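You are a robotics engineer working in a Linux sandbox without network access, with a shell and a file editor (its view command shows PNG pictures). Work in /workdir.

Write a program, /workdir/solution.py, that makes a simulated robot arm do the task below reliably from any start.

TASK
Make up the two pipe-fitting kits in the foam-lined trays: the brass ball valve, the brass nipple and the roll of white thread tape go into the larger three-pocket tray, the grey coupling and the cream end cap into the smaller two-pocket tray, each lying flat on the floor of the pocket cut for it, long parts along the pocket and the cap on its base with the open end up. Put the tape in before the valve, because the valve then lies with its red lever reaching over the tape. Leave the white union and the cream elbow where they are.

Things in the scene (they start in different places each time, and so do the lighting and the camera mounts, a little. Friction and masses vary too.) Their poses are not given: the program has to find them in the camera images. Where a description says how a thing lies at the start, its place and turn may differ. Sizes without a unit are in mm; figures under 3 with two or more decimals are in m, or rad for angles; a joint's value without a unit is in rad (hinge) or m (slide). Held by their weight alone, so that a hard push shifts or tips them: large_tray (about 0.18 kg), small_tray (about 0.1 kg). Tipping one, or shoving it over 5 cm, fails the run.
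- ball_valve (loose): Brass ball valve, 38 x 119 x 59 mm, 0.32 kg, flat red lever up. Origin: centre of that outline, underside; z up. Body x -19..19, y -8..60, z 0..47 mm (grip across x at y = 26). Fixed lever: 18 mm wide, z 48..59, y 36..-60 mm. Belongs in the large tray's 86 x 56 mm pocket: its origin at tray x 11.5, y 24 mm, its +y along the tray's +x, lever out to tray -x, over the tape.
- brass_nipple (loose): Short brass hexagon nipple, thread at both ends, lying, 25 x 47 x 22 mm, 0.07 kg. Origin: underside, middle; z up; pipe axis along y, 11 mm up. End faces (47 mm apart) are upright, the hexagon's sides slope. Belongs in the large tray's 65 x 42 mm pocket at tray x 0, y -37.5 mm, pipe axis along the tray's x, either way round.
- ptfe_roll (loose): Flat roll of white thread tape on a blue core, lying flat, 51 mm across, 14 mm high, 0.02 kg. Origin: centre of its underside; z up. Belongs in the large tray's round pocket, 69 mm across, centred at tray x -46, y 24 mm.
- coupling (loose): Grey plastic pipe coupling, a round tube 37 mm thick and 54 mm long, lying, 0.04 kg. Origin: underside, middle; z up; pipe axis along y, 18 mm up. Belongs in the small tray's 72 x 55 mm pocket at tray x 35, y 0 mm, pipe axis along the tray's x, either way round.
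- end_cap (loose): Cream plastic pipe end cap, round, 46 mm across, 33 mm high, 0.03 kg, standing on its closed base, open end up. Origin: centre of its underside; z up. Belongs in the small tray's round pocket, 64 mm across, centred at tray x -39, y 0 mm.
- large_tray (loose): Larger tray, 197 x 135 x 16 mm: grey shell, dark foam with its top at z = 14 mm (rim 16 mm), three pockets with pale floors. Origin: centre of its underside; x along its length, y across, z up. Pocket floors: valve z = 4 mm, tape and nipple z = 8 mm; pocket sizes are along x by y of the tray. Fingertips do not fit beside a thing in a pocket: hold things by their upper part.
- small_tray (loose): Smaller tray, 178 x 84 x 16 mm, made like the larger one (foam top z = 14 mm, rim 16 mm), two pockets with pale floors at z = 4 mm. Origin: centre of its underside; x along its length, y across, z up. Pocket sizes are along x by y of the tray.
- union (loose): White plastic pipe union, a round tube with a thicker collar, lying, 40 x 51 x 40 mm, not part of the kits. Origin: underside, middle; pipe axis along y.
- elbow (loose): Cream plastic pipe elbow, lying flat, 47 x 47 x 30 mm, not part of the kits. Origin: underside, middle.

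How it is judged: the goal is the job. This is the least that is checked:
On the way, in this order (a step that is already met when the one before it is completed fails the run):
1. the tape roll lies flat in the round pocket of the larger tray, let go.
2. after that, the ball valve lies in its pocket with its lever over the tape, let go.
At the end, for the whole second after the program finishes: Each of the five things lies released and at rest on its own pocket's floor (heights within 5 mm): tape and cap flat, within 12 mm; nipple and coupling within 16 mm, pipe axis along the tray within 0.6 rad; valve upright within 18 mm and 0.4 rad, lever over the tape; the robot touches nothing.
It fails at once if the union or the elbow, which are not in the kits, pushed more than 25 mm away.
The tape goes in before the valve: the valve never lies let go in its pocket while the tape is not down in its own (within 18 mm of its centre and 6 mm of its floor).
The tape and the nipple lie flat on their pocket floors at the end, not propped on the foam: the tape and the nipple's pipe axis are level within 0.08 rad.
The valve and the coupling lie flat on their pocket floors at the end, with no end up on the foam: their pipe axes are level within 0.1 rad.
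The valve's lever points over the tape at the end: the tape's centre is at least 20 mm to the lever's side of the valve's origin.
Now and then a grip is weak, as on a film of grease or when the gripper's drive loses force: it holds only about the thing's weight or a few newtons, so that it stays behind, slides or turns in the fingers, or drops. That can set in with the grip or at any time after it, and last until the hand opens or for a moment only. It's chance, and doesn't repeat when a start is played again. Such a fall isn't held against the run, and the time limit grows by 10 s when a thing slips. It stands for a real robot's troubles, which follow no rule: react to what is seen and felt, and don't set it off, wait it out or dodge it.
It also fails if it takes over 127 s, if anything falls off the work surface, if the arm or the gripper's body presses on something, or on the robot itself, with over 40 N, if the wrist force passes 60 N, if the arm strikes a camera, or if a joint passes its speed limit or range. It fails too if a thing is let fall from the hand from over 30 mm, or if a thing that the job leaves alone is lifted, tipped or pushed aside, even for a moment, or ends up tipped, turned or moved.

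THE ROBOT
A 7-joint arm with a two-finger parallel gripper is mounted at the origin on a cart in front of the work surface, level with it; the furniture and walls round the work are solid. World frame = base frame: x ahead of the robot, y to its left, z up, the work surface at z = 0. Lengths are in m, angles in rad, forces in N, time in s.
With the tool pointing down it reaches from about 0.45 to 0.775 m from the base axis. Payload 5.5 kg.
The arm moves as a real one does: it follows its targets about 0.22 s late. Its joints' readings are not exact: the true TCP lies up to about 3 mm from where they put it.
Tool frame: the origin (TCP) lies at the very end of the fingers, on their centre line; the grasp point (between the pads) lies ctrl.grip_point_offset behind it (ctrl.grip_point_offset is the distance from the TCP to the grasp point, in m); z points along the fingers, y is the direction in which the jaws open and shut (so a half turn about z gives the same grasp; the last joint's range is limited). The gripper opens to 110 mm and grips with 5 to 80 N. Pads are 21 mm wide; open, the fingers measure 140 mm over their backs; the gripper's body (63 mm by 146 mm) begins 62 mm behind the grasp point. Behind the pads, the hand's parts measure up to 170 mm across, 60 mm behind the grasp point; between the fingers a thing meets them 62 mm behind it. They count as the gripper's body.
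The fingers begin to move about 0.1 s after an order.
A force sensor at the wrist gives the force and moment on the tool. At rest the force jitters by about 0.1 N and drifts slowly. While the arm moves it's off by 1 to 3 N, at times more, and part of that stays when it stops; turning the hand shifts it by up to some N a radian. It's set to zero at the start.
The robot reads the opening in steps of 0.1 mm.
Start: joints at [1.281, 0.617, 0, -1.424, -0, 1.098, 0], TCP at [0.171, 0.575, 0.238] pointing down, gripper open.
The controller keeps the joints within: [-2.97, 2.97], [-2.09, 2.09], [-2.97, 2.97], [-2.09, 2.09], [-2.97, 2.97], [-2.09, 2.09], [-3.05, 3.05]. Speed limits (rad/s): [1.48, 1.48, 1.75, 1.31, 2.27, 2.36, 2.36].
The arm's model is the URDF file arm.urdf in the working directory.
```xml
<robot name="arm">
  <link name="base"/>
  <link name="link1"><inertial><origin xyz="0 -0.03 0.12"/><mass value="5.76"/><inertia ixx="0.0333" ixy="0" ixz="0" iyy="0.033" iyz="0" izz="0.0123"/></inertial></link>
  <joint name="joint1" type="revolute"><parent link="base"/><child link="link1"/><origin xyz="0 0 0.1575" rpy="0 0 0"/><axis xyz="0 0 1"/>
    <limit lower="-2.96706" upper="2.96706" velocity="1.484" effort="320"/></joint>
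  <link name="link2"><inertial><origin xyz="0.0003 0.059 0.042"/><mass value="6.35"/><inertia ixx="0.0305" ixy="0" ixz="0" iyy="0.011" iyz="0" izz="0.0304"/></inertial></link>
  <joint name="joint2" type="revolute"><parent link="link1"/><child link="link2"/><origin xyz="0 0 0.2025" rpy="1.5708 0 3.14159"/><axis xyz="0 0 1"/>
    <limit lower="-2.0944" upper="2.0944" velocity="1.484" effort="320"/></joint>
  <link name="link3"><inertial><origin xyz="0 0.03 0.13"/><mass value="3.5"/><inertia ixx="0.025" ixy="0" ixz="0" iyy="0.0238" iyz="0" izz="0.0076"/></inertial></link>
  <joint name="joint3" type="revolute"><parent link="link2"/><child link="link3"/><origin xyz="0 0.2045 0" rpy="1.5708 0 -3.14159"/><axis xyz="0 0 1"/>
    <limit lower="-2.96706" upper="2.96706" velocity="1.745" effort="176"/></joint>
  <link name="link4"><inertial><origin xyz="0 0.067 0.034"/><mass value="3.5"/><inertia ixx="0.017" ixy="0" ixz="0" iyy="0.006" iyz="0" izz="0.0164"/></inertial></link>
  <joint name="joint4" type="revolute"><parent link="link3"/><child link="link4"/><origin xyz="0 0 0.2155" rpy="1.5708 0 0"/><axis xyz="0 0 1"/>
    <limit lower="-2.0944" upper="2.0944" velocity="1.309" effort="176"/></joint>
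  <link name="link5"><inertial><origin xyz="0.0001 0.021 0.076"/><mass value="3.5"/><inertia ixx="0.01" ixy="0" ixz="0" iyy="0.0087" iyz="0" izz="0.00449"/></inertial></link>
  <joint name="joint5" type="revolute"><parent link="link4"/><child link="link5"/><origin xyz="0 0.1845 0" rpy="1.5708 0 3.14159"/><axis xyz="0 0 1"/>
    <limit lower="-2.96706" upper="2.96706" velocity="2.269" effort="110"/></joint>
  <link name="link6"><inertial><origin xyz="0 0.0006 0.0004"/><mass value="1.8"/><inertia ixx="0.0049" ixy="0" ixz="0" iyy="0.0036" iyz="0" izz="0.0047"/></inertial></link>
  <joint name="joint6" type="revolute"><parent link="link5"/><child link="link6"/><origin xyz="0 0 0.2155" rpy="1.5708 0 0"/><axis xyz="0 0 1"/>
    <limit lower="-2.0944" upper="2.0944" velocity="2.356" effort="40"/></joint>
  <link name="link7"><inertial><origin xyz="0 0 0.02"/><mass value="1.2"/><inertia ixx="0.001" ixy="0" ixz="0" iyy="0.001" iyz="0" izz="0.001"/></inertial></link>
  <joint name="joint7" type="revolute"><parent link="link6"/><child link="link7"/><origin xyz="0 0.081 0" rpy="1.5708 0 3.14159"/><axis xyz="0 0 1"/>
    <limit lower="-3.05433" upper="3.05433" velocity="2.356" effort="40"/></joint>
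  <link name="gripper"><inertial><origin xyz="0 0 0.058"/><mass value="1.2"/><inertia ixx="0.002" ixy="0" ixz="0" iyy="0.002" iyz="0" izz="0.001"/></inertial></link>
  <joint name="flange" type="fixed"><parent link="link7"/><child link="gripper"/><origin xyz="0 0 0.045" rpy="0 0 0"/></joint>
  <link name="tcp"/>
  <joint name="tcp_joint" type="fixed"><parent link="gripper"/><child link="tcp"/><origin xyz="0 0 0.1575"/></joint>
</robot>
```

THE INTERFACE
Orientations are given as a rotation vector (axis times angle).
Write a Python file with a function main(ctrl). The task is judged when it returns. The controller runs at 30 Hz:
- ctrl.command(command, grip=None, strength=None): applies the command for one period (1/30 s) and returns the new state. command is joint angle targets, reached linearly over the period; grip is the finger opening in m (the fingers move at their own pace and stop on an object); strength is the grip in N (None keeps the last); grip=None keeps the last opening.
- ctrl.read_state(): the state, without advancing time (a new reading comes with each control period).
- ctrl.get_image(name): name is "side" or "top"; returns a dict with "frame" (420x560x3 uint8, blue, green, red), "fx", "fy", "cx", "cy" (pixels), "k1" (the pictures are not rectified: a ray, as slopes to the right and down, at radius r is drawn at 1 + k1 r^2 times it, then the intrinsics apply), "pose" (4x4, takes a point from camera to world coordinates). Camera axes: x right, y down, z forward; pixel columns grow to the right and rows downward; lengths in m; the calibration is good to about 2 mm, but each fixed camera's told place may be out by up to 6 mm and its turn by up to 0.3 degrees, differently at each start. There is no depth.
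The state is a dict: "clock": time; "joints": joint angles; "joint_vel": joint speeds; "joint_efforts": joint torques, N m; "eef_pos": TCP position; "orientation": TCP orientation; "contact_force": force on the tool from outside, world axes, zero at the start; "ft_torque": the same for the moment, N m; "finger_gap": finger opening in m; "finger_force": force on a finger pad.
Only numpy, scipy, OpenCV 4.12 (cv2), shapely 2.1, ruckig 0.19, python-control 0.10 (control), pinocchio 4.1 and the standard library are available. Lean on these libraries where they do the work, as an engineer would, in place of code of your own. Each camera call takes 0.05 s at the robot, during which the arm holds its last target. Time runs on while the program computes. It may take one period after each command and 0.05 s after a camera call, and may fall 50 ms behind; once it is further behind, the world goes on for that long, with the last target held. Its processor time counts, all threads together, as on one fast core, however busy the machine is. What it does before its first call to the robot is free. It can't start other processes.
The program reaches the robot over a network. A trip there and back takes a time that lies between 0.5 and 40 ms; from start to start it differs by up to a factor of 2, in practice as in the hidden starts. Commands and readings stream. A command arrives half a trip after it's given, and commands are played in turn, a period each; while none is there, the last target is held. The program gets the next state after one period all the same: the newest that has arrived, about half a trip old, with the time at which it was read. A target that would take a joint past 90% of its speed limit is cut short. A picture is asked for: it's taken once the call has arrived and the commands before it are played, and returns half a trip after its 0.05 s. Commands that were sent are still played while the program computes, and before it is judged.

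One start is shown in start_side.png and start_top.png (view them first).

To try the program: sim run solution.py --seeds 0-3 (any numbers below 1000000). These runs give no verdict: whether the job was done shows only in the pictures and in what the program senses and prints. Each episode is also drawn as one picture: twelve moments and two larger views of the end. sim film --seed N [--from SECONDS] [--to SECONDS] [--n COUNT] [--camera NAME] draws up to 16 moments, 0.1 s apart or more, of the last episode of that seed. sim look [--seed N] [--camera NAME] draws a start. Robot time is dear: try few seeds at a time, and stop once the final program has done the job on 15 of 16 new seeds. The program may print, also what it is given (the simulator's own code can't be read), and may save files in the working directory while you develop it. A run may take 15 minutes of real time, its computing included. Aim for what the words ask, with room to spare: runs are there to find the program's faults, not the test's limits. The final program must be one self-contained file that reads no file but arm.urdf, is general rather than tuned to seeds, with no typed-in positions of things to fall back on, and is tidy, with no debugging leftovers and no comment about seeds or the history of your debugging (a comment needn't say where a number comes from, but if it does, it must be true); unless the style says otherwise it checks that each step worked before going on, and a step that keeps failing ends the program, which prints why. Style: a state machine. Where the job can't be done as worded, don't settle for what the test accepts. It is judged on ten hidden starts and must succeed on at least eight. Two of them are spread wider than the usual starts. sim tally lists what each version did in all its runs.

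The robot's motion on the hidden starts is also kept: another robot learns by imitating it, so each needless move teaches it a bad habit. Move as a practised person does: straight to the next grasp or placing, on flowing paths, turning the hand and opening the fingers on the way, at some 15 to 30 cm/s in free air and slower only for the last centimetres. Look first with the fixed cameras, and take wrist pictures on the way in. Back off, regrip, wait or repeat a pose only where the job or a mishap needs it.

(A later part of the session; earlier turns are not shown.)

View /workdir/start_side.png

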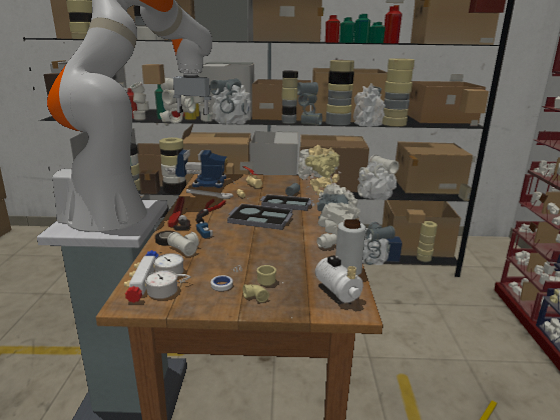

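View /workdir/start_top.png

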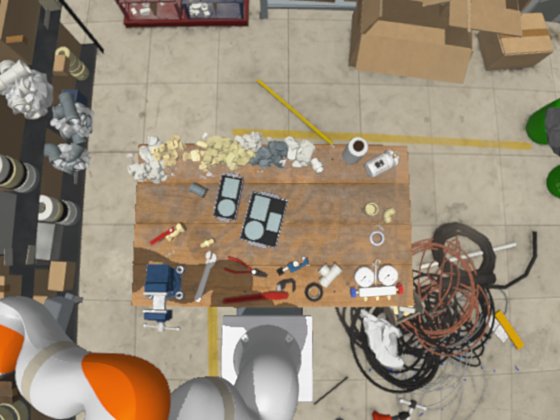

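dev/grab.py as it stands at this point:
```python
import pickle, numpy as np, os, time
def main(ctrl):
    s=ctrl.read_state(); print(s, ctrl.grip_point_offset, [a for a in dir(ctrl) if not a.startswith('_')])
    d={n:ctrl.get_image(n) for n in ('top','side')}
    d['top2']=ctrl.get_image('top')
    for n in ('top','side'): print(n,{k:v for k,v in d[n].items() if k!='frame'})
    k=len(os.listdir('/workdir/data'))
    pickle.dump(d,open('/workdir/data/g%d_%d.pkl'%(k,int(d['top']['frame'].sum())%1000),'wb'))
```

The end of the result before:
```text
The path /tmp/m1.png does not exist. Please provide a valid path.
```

```bash
cd /workdir; ls pics | head -40; sim look --seed 0 --camera top; cp start_top.png looks/top_0.png; cp start_side.png looks/side_0.png; python3 -c "
import cv2,numpy as np
print(cv2.imread('looks/top_1.png').shape)
for k in range(2):
  ims=[cv2.resize(cv2.imread('looks/top_%d.png'%s)[115:335,110:440],None,fx=2,fy=2,interpolation=cv2.INTER_CUBIC) for s in range(12*k,12*k+12)]
  cv2.imwrite('/tmp/m%d.png'%k,np.vstack([np.hstack(ims[i:i+3]) for i in range(0,12,3)]))
"
```

View /tmp/m0.png

View /tmp/m1.png

```text
look_1.png
look_10.png
look_11.png
look_12.png
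look_13.png
look_14.png
look_15.png
look_16.png
look_17.png
look_18.png
look_19.png
look_2.png
look_20.png
look_21.png
look_22.png
look_23.png
look_24.png
look_25.png
look_26.png
look_27.png
look_28.png
look_29.png
look_3.png
look_30.png
look_31.png
look_32.png
look_33.png
look_34.png
look_35.png
look_36.png
look_37.png
look_38.png
look_39.png
look_4.png
look_40.png
look_41.png
look_42.png
look_43.png
look_44.png
look_45.png
picture: /workdir/pics/look_51.png
(420, 560, 3)
```

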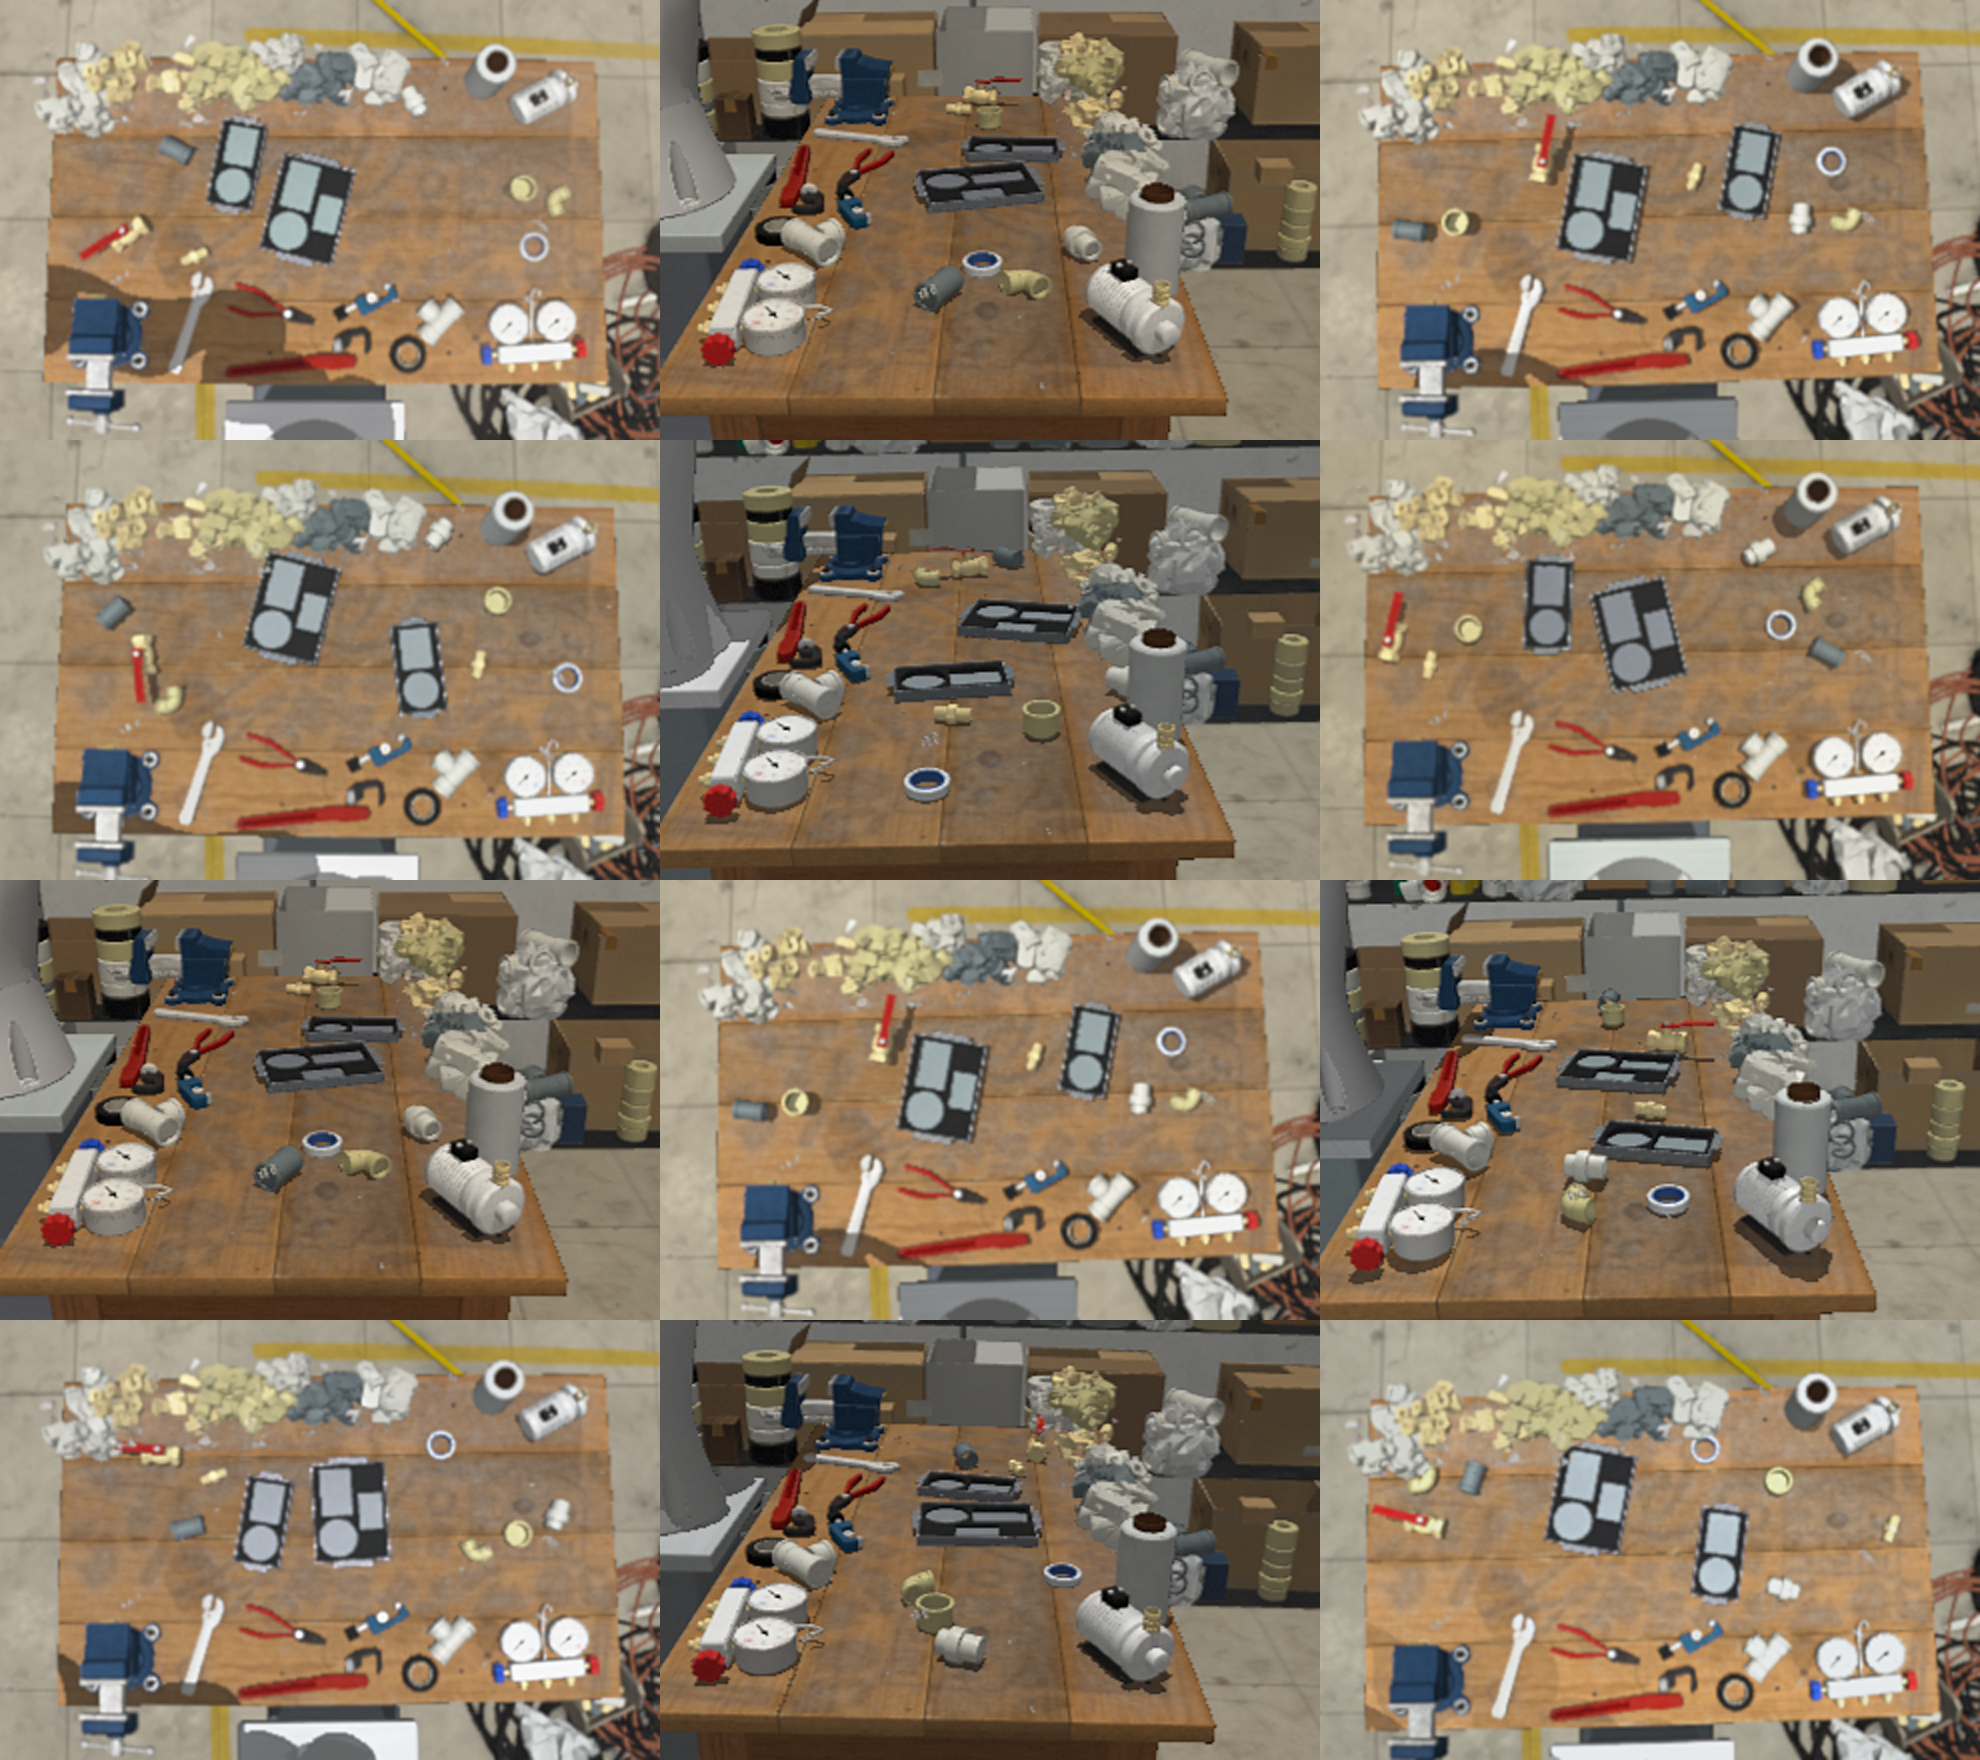

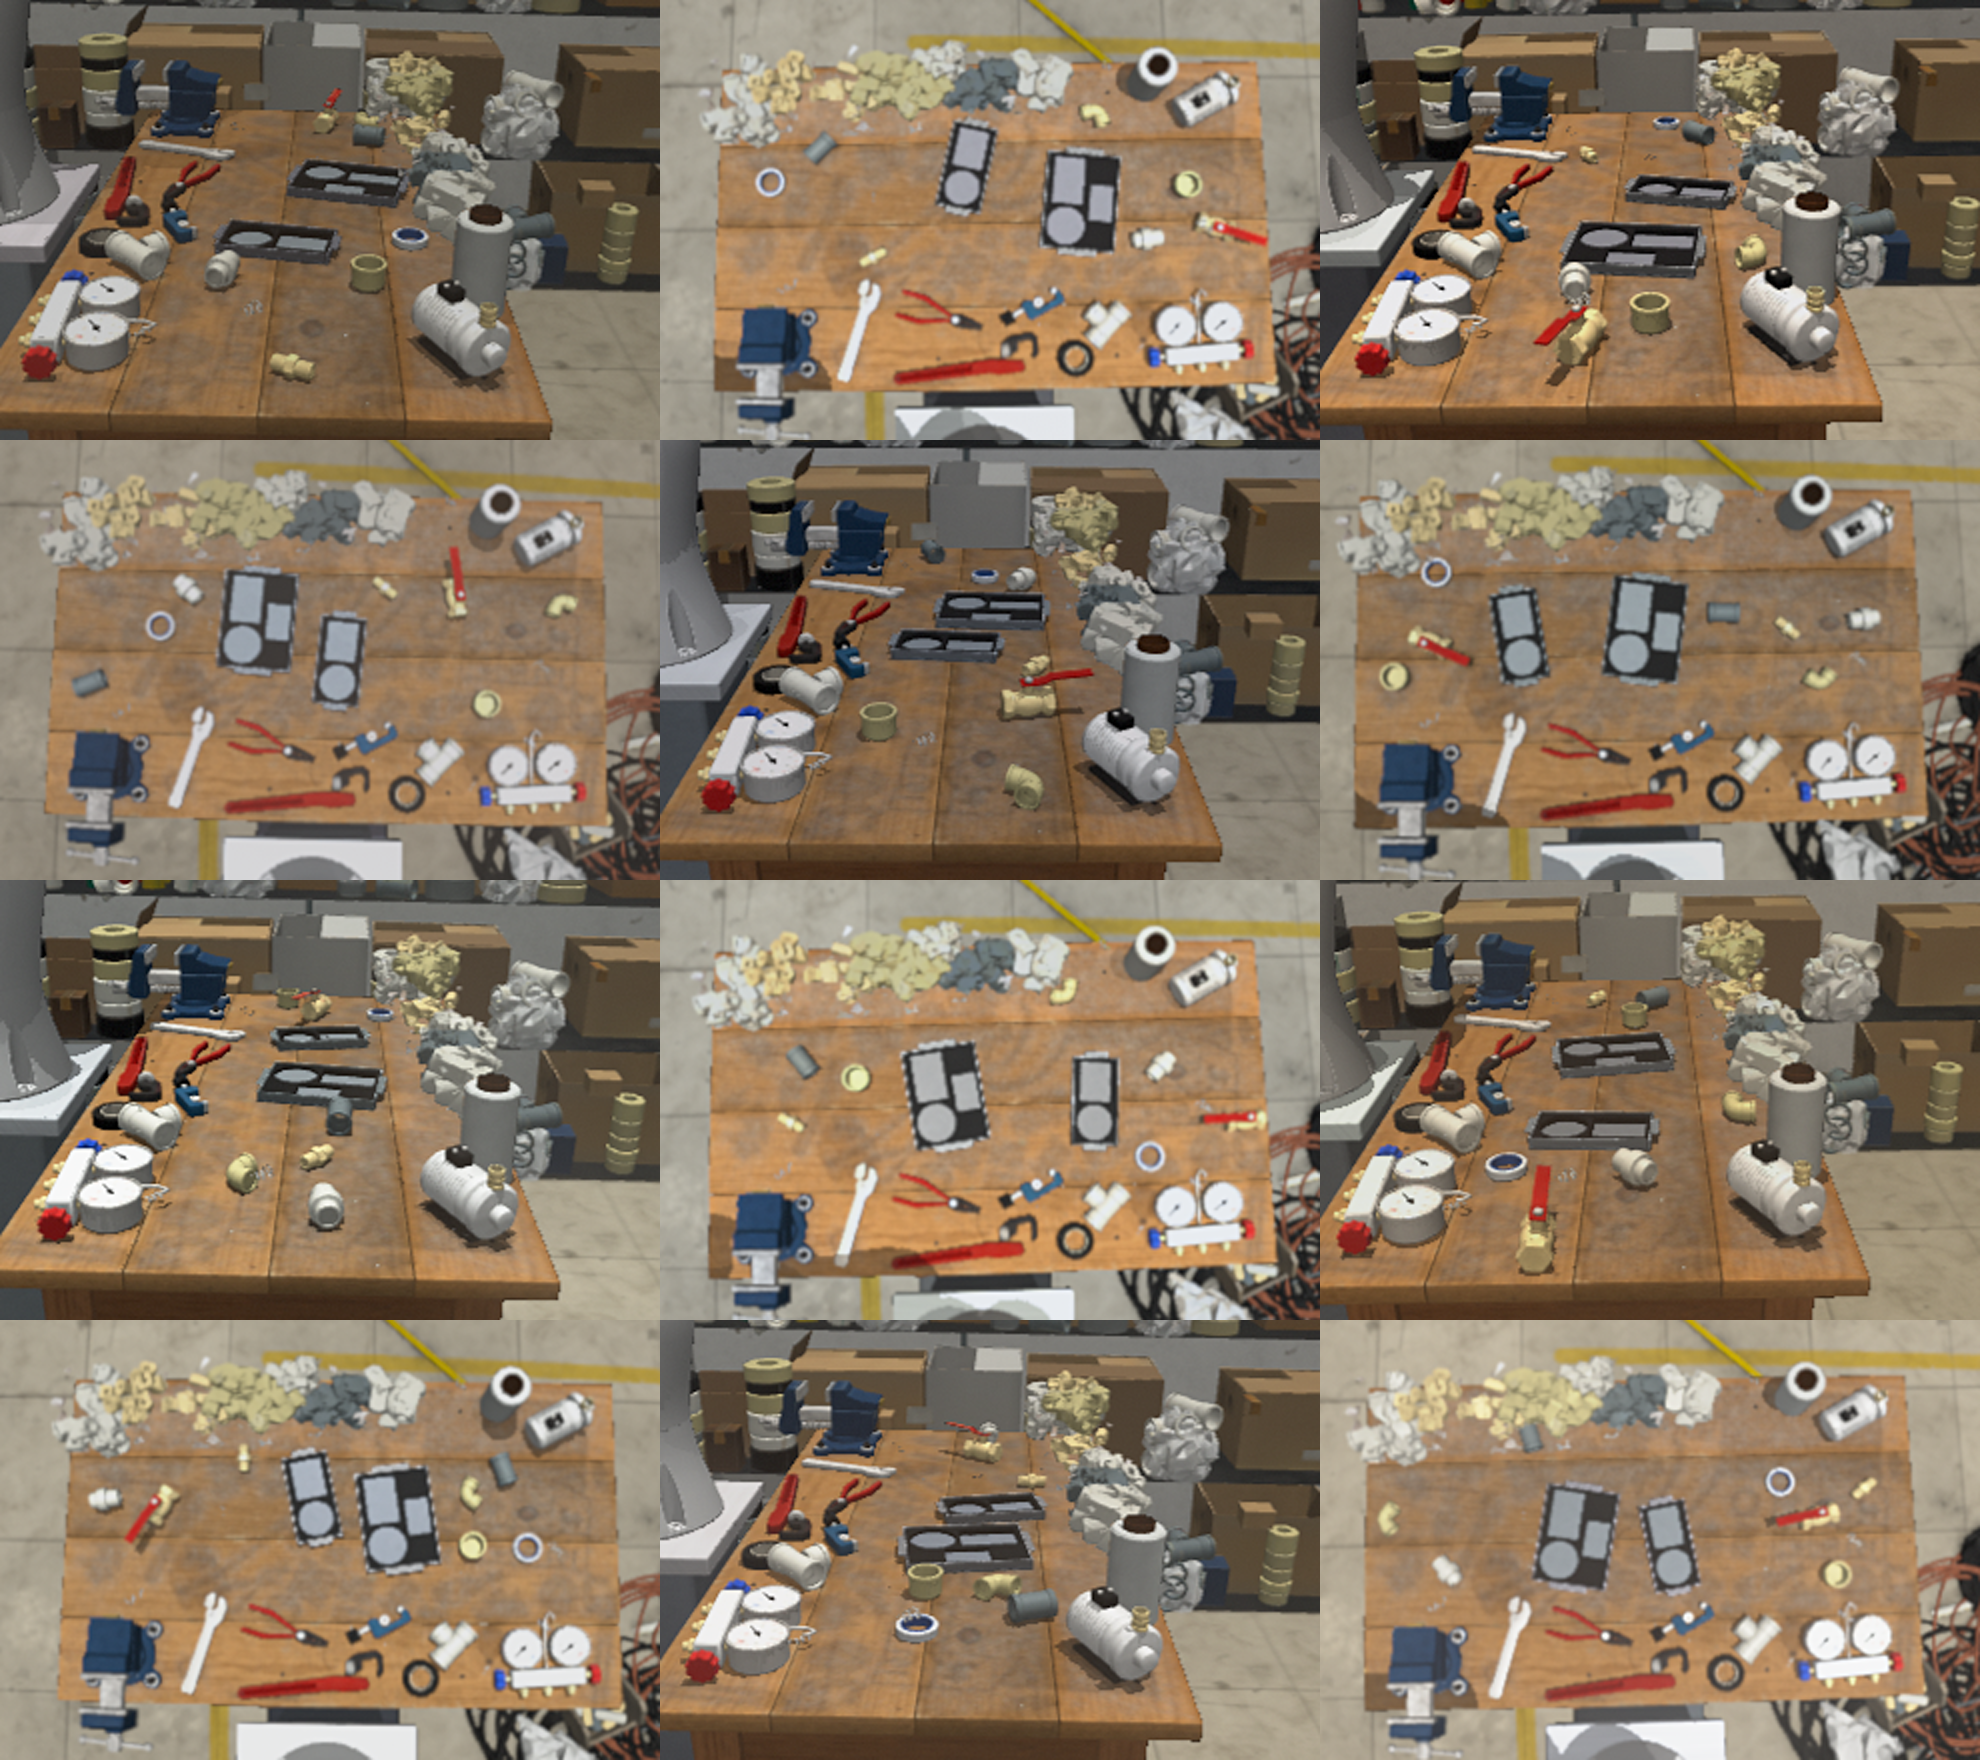

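```bash
cd /workdir; rm looks/*; for s in $(seq 0 23); do cp pics/look_$((3+2*s)).png looks/top_$s.png; cp pics/look_$((4+2*s)).png looks/side_$s.png; done
cat > dev/probe.py <<'E'
import pickle, numpy as np, os
from scipy.spatial.transform import Rotation as Rot
def ik(x,y,z,yaw):
    r=np.hypot(x,y); h=z+0.2835-0.36; d=np.hypot(r,h)
    e=np.arccos((d*d-.42**2-.4**2)/(2*.42*.4))
    q2=np.arctan2(r,h)-np.arctan2(.4*np.sin(e),.42+.4*np.cos(e))
    q1=np.arctan2(y,x)
    return np.array([q1,q2,0,-e,0,np.pi-q2-e,q1-yaw])
def main(ctrl):
    log=[];ims=[]
    def snap():
        ims.append((ctrl.read_state(),ctrl.get_image('top'),ctrl.get_image('side')))
    snap()
    cur=np.array([0.1715,0.575,0.2375,1.281])
    def go(p,T,grip=None,hold=14):
        nonlocal cur
        p=np.array(p,float);n=int(T*30)
        for i in range(n+hold):
            u=min(1,(i+1)/n);u=u**3*(10-15*u+6*u*u)
            c=cur+(p-cur)*u
            log.append((c,ctrl.command(ik(*c),grip)))
        cur=p
    for p,g in (([.55,.38,.10,0],.07),([.55,.38,.10,1.57],.07),([.6,.1,.10,0],.05),([.6,-.1,.10,1.57],.11),([.55,-.38,.10,0],.02)):
        go(p,2.2,g); snap()
    pickle.dump((log,ims),open('/workdir/data/probe.pkl','wb'))
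E
sim run dev/probe.py --seeds 0; sed -i '/print/d' dev/grab.py; python3 - <<'E'
import re
s=open('/workdir/dev/grab.py').read().replace("    for n in ('top','side'):","")
open('/workdir/dev/grab.py','w').write(s)
E
sim run dev/grab.py --seeds 1-8 | grep -c ran; ls data
python3 -c "
import pickle,cv2,numpy as np
log,ims=pickle.load(open('data/probe.pkl','rb'))
t=[cv2.resize(i[1]['frame'][120:400,50:450],None,fx=1.6,fy=1.6,interpolation=cv2.INTER_CUBIC) for i in ims]
cv2.imwrite('/tmp/a.png',np.vstack([np.hstack(t[:3]),np.hstack(t[3:])]))
t=[cv2.resize(i[2]['frame'][60:300,150:370],None,fx=3,fy=3,interpolation=cv2.INTER_CUBIC) for i in ims]
cv2.imwrite('/tmp/b.png',np.vstack([np.hstack(t[:3]),np.hstack(t[3:])]))
np.set_printoptions(precision=4,suppress=True,linewidth=200)
for c,s in log[:160:4]: print(round(s['clock'],3),c,s['eef_pos'],s['contact_force'].round(2),s['ft_torque'].round(3),s['finger_gap'],s['orientation'])
"
```

View /tmp/a.png

View /tmp/b.png

```text
seed 0: ran (15.34 s)
  peaks (forces smoothed over 0.04 s; joint_speed as a share of its limit): {'wrist_N': 1.22, 'joint_speed': 0.67}
seed 0 drawn, picture: /workdir/pics/film_2_0.png
1 run
8
g0_425.pkl
g2_525.pkl
g3_190.pkl
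g4_695.pkl
g5_605.pkl
g6_940.pkl
g7_839.pkl
g8_444.pkl
g9_160.pkl
probe.pkl
0.15 [0.1715 0.575  0.2375 1.281 ] [0.1715 0.575  0.2375] [-0.01  0.03 -0.02] [0.012 0.003 0.   ] 0.11055000000000001 [-1.8766  2.5179  0.0015]
0.283 [0.173  0.5742 0.237  1.276 ] [0.1715 0.575  0.2375] [-0.06 -0.35  0.03] [-0.01   0.005 -0.004] 0.09889 [-1.8766  2.5185  0.001 ]
0.417 [0.1792 0.571  0.2347 1.2548] [0.1725 0.5745 0.2371] [-0.86 -0.02  0.13] [0.012 0.026 0.001] 0.07216 [-1.873   2.5218  0.0005]
0.55 [0.1926 0.5642 0.2299 1.2098] [0.1766 0.5724 0.2356] [-1.09  0.68 -0.53] [0.029 0.054 0.003] 0.07018 [-1.8554  2.535   0.0003]
0.683 [0.2138 0.5532 0.2221 1.138 ] [0.1863 0.5675 0.2321] [-2.55  1.19  0.38] [0.052 0.074 0.008] 0.06996000000000001 [-1.8137  2.5652  0.0002]
0.817 [0.2426 0.5383 0.2117 1.0402] [0.2031 0.5591 0.226 ] [-2.72  0.68  1.02] [0.052 0.072 0.014] 0.06996000000000001 [-1.7404  2.6154  0.0003]
0.95 [0.278  0.5201 0.1988 0.9204] [0.2274 0.5469 0.2173] [-1.79 -0.4  -0.63] [ 0.037  0.071 -0.001] 0.06996000000000001 [-1.632   2.6844  0.0003]
1.083 [0.3182 0.4994 0.1842 0.7846] [0.2587 0.5312 0.206 ] [-1.13  1.93  0.76] [0.031 0.067 0.007] 0.06996000000000001 [-1.4885  2.7665  0.0003]
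1.217 [0.3608 0.4775 0.1688 0.6405] [0.2956 0.5126 0.1927] [ 0.95  0.85 -1.18] [ 0.02   0.031 -0.004] 0.06996000000000001 [-1.3139  2.8536  0.0002]
1.35 [0.4033 0.4556 0.1533 0.4964] [0.3361 0.4921 0.178 ] [-0.99  1.53 -2.14] [ 0.013  0.019 -0.   ] 0.06996000000000001 [-1.1158  2.9367  0.0001]
1.483 [0.4435 0.4349 0.1387 0.3606] [0.3779 0.4707 0.1629] [0.83 0.49 0.65] [-0.009 -0.004  0.002] 0.06996000000000001 [-0.9053  3.0083  0.    ]
1.617 [0.4789 0.4167 0.1258 0.2408] [0.4188 0.4496 0.1481] [0.19 0.94 0.79] [-0.025 -0.039  0.001] 0.06996000000000001 [-0.6953  3.0637 -0.0001]
1.75 [0.5077 0.4018 0.1154 0.143 ] [0.4563 0.43   0.1345] [ 0.45  0.62 -0.87] [-0.014 -0.028  0.   ] 0.06996000000000001 [ 0.4991 -3.1016  0.0002]
1.883 [0.5289 0.3908 0.1076 0.0712] [0.4885 0.413  0.1227] [ 1.62 -0.98 -0.86] [-0.034 -0.053 -0.011] 0.06996000000000001 [-0.329   3.1243 -0.0002]
2.017 [0.5423 0.384  0.1028 0.0262] [0.5139 0.3995 0.1134] [ 1.22 -0.88 -0.3 ] [-0.036 -0.065 -0.001] 0.06996000000000001 [-0.1937  3.1356 -0.0002]
2.15 [0.5485 0.3808 0.1005 0.005 ] [0.5318 0.3898 0.1068] [ 0.53 -0.06 -0.91] [-0.034 -0.06  -0.005] 0.06996000000000001 [-0.0979  3.14   -0.0002]
2.283 [0.55 0.38 0.1  0.  ] [0.5425 0.384  0.1028] [ 1.41  0.24 -0.12] [-0.014 -0.051 -0.004] 0.06996000000000001 [-0.0405  3.1413 -0.0002]
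2.417 [0.55 0.38 0.1  0.  ] [0.5475 0.3813 0.1009] [ 0.59 -0.39 -0.46] [-0.019 -0.024  0.001] 0.06996000000000001 [-0.0138  3.1416 -0.0002]
2.55 [0.55 0.38 0.1  0.  ] [0.5492 0.3804 0.1003] [ 0.38 -0.48 -0.33] [-0.017 -0.015  0.003] 0.06996000000000001 [ 0.0043 -3.1416  0.0001]
2.683 [0.55 0.38 0.1  0.  ] [0.5498 0.3801 0.1001] [ 0.4  -0.38 -0.34] [-0.01  -0.016  0.002] 0.06996000000000001 [-0.0013  3.1416 -0.    ]
2.933 [0.55   0.38   0.1    0.0001] [0.55 0.38 0.1 ] [ 0.41 -0.37 -0.25] [-0.016 -0.007  0.01 ] 0.06996000000000001 [-0.0001  3.1416  0.    ]
3.067 [0.55   0.38   0.1    0.0061] [0.55 0.38 0.1 ] [ 0.39 -0.31 -0.24] [-0.007 -0.015  0.001] 0.06996000000000001 [-0.0005  3.1416  0.    ]
3.2 [0.55   0.38   0.1    0.0321] [0.55 0.38 0.1 ] [ 0.24 -0.59 -0.23] [-0.011  0.002  0.005] 0.06996000000000001 [ 0.0067 -3.1416  0.    ]
3.333 [0.55   0.38   0.1    0.0873] [0.55 0.38 0.1 ] [ 0.25 -0.39 -0.29] [-0.005  0.001 -0.006] 0.06996000000000001 [-0.0339  3.1414  0.    ]
3.467 [0.55   0.38   0.1    0.1753] [0.55 0.38 0.1 ] [-0.29  0.12  0.11] [ 0.     0.007 -0.006] 0.06996000000000001 [-0.0972  3.1401 -0.    ]
3.6 [0.55   0.38   0.1    0.2951] [0.55 0.38 0.1 ] [-0.32 -0.27 -1.01] [-0.008 -0.002 -0.005] 0.06996000000000001 [-0.2061  3.1348  0.    ]
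3.733 [0.55   0.38   0.1    0.4419] [0.55 0.38 0.1 ] [ 0.14 -0.12 -0.28] [ 0.01  -0.002 -0.002] 0.06996000000000001 [ 0.3629 -3.1206 -0.    ]
3.867 [0.55   0.38   0.1    0.6083] [0.55 0.38 0.1 ] [ 0.49  0.13 -0.5 ] [0.009 0.003 0.001] 0.06996000000000001 [-0.5633  3.0907  0.    ]
4.0 [0.55  0.38  0.1   0.785] [0.55 0.38 0.1 ] [-0.73  0.63 -0.29] [ 0.012  0.006 -0.007] 0.06996000000000001 [-0.7965  3.0389 -0.    ]
4.133 [0.55   0.38   0.1    0.9617] [0.55 0.38 0.1 ] [ 0.15 -1.86 -0.3 ] [ 0.003  0.004 -0.003] 0.06996000000000001 [-1.0479  2.9617  0.    ]
4.267 [0.55   0.38   0.1    1.1281] [0.55 0.38 0.1 ] [ 0.19 -0.67  0.09] [0.01  0.016 0.005] 0.06996000000000001 [-1.3003  2.8598  0.    ]
4.4 [0.55   0.38   0.1    1.2749] [0.55 0.38 0.1 ] [-0.84  0.4  -0.21] [0.006 0.009 0.008] 0.06996000000000001 [-1.5376  2.7396  0.    ]
4.533 [0.55   0.38   0.1    1.3947] [0.55 0.38 0.1 ] [ 0.24  0.84 -0.54] [0.009 0.012 0.006] 0.06996000000000001 [-1.746   2.6117 -0.    ]
4.667 [0.55   0.38   0.1    1.4827] [0.55 0.38 0.1 ] [-0.26 -0.47 -0.71] [0.02  0.022 0.014] 0.06996000000000001 [-1.9168  2.4891  0.    ]
4.8 [0.55   0.38   0.1    1.5379] [0.55 0.38 0.1 ] [-0.68 -0.05 -0.53] [0.006 0.028 0.009] 0.06996000000000001 [-2.0458  2.3842  0.    ]
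4.933 [0.55   0.38   0.1    1.5639] [0.55 0.38 0.1 ] [ 0.09  0.84 -0.13] [0.019 0.013 0.001] 0.06996000000000001 [-2.1335  2.306   0.    ]
5.067 [0.55   0.38   0.1    1.5699] [0.55 0.38 0.1 ] [-0.12 -0.26 -0.5 ] [0.003 0.007 0.004] 0.06996000000000001 [-2.1847  2.2576 -0.    ]
5.2 [0.55 0.38 0.1  1.57] [0.55 0.38 0.1 ] [-0.69 -0.37 -0.18] [ 0.002  0.02  -0.005] 0.06996000000000001 [-2.2083  2.2345  0.    ]
5.333 [0.55 0.38 0.1  1.57] [0.55 0.38 0.1 ] [-0.46  0.05 -0.19] [0.009 0.029 0.004] 0.06996000000000001 [ 2.2167 -2.2262 -0.    ]
5.467 [0.55 0.38 0.1  1.57] [0.55 0.38 0.1 ] [-0.49  0.07 -0.02] [0.003 0.023 0.005] 0.06996000000000001 [-2.2194  2.2235  0.    ]
```

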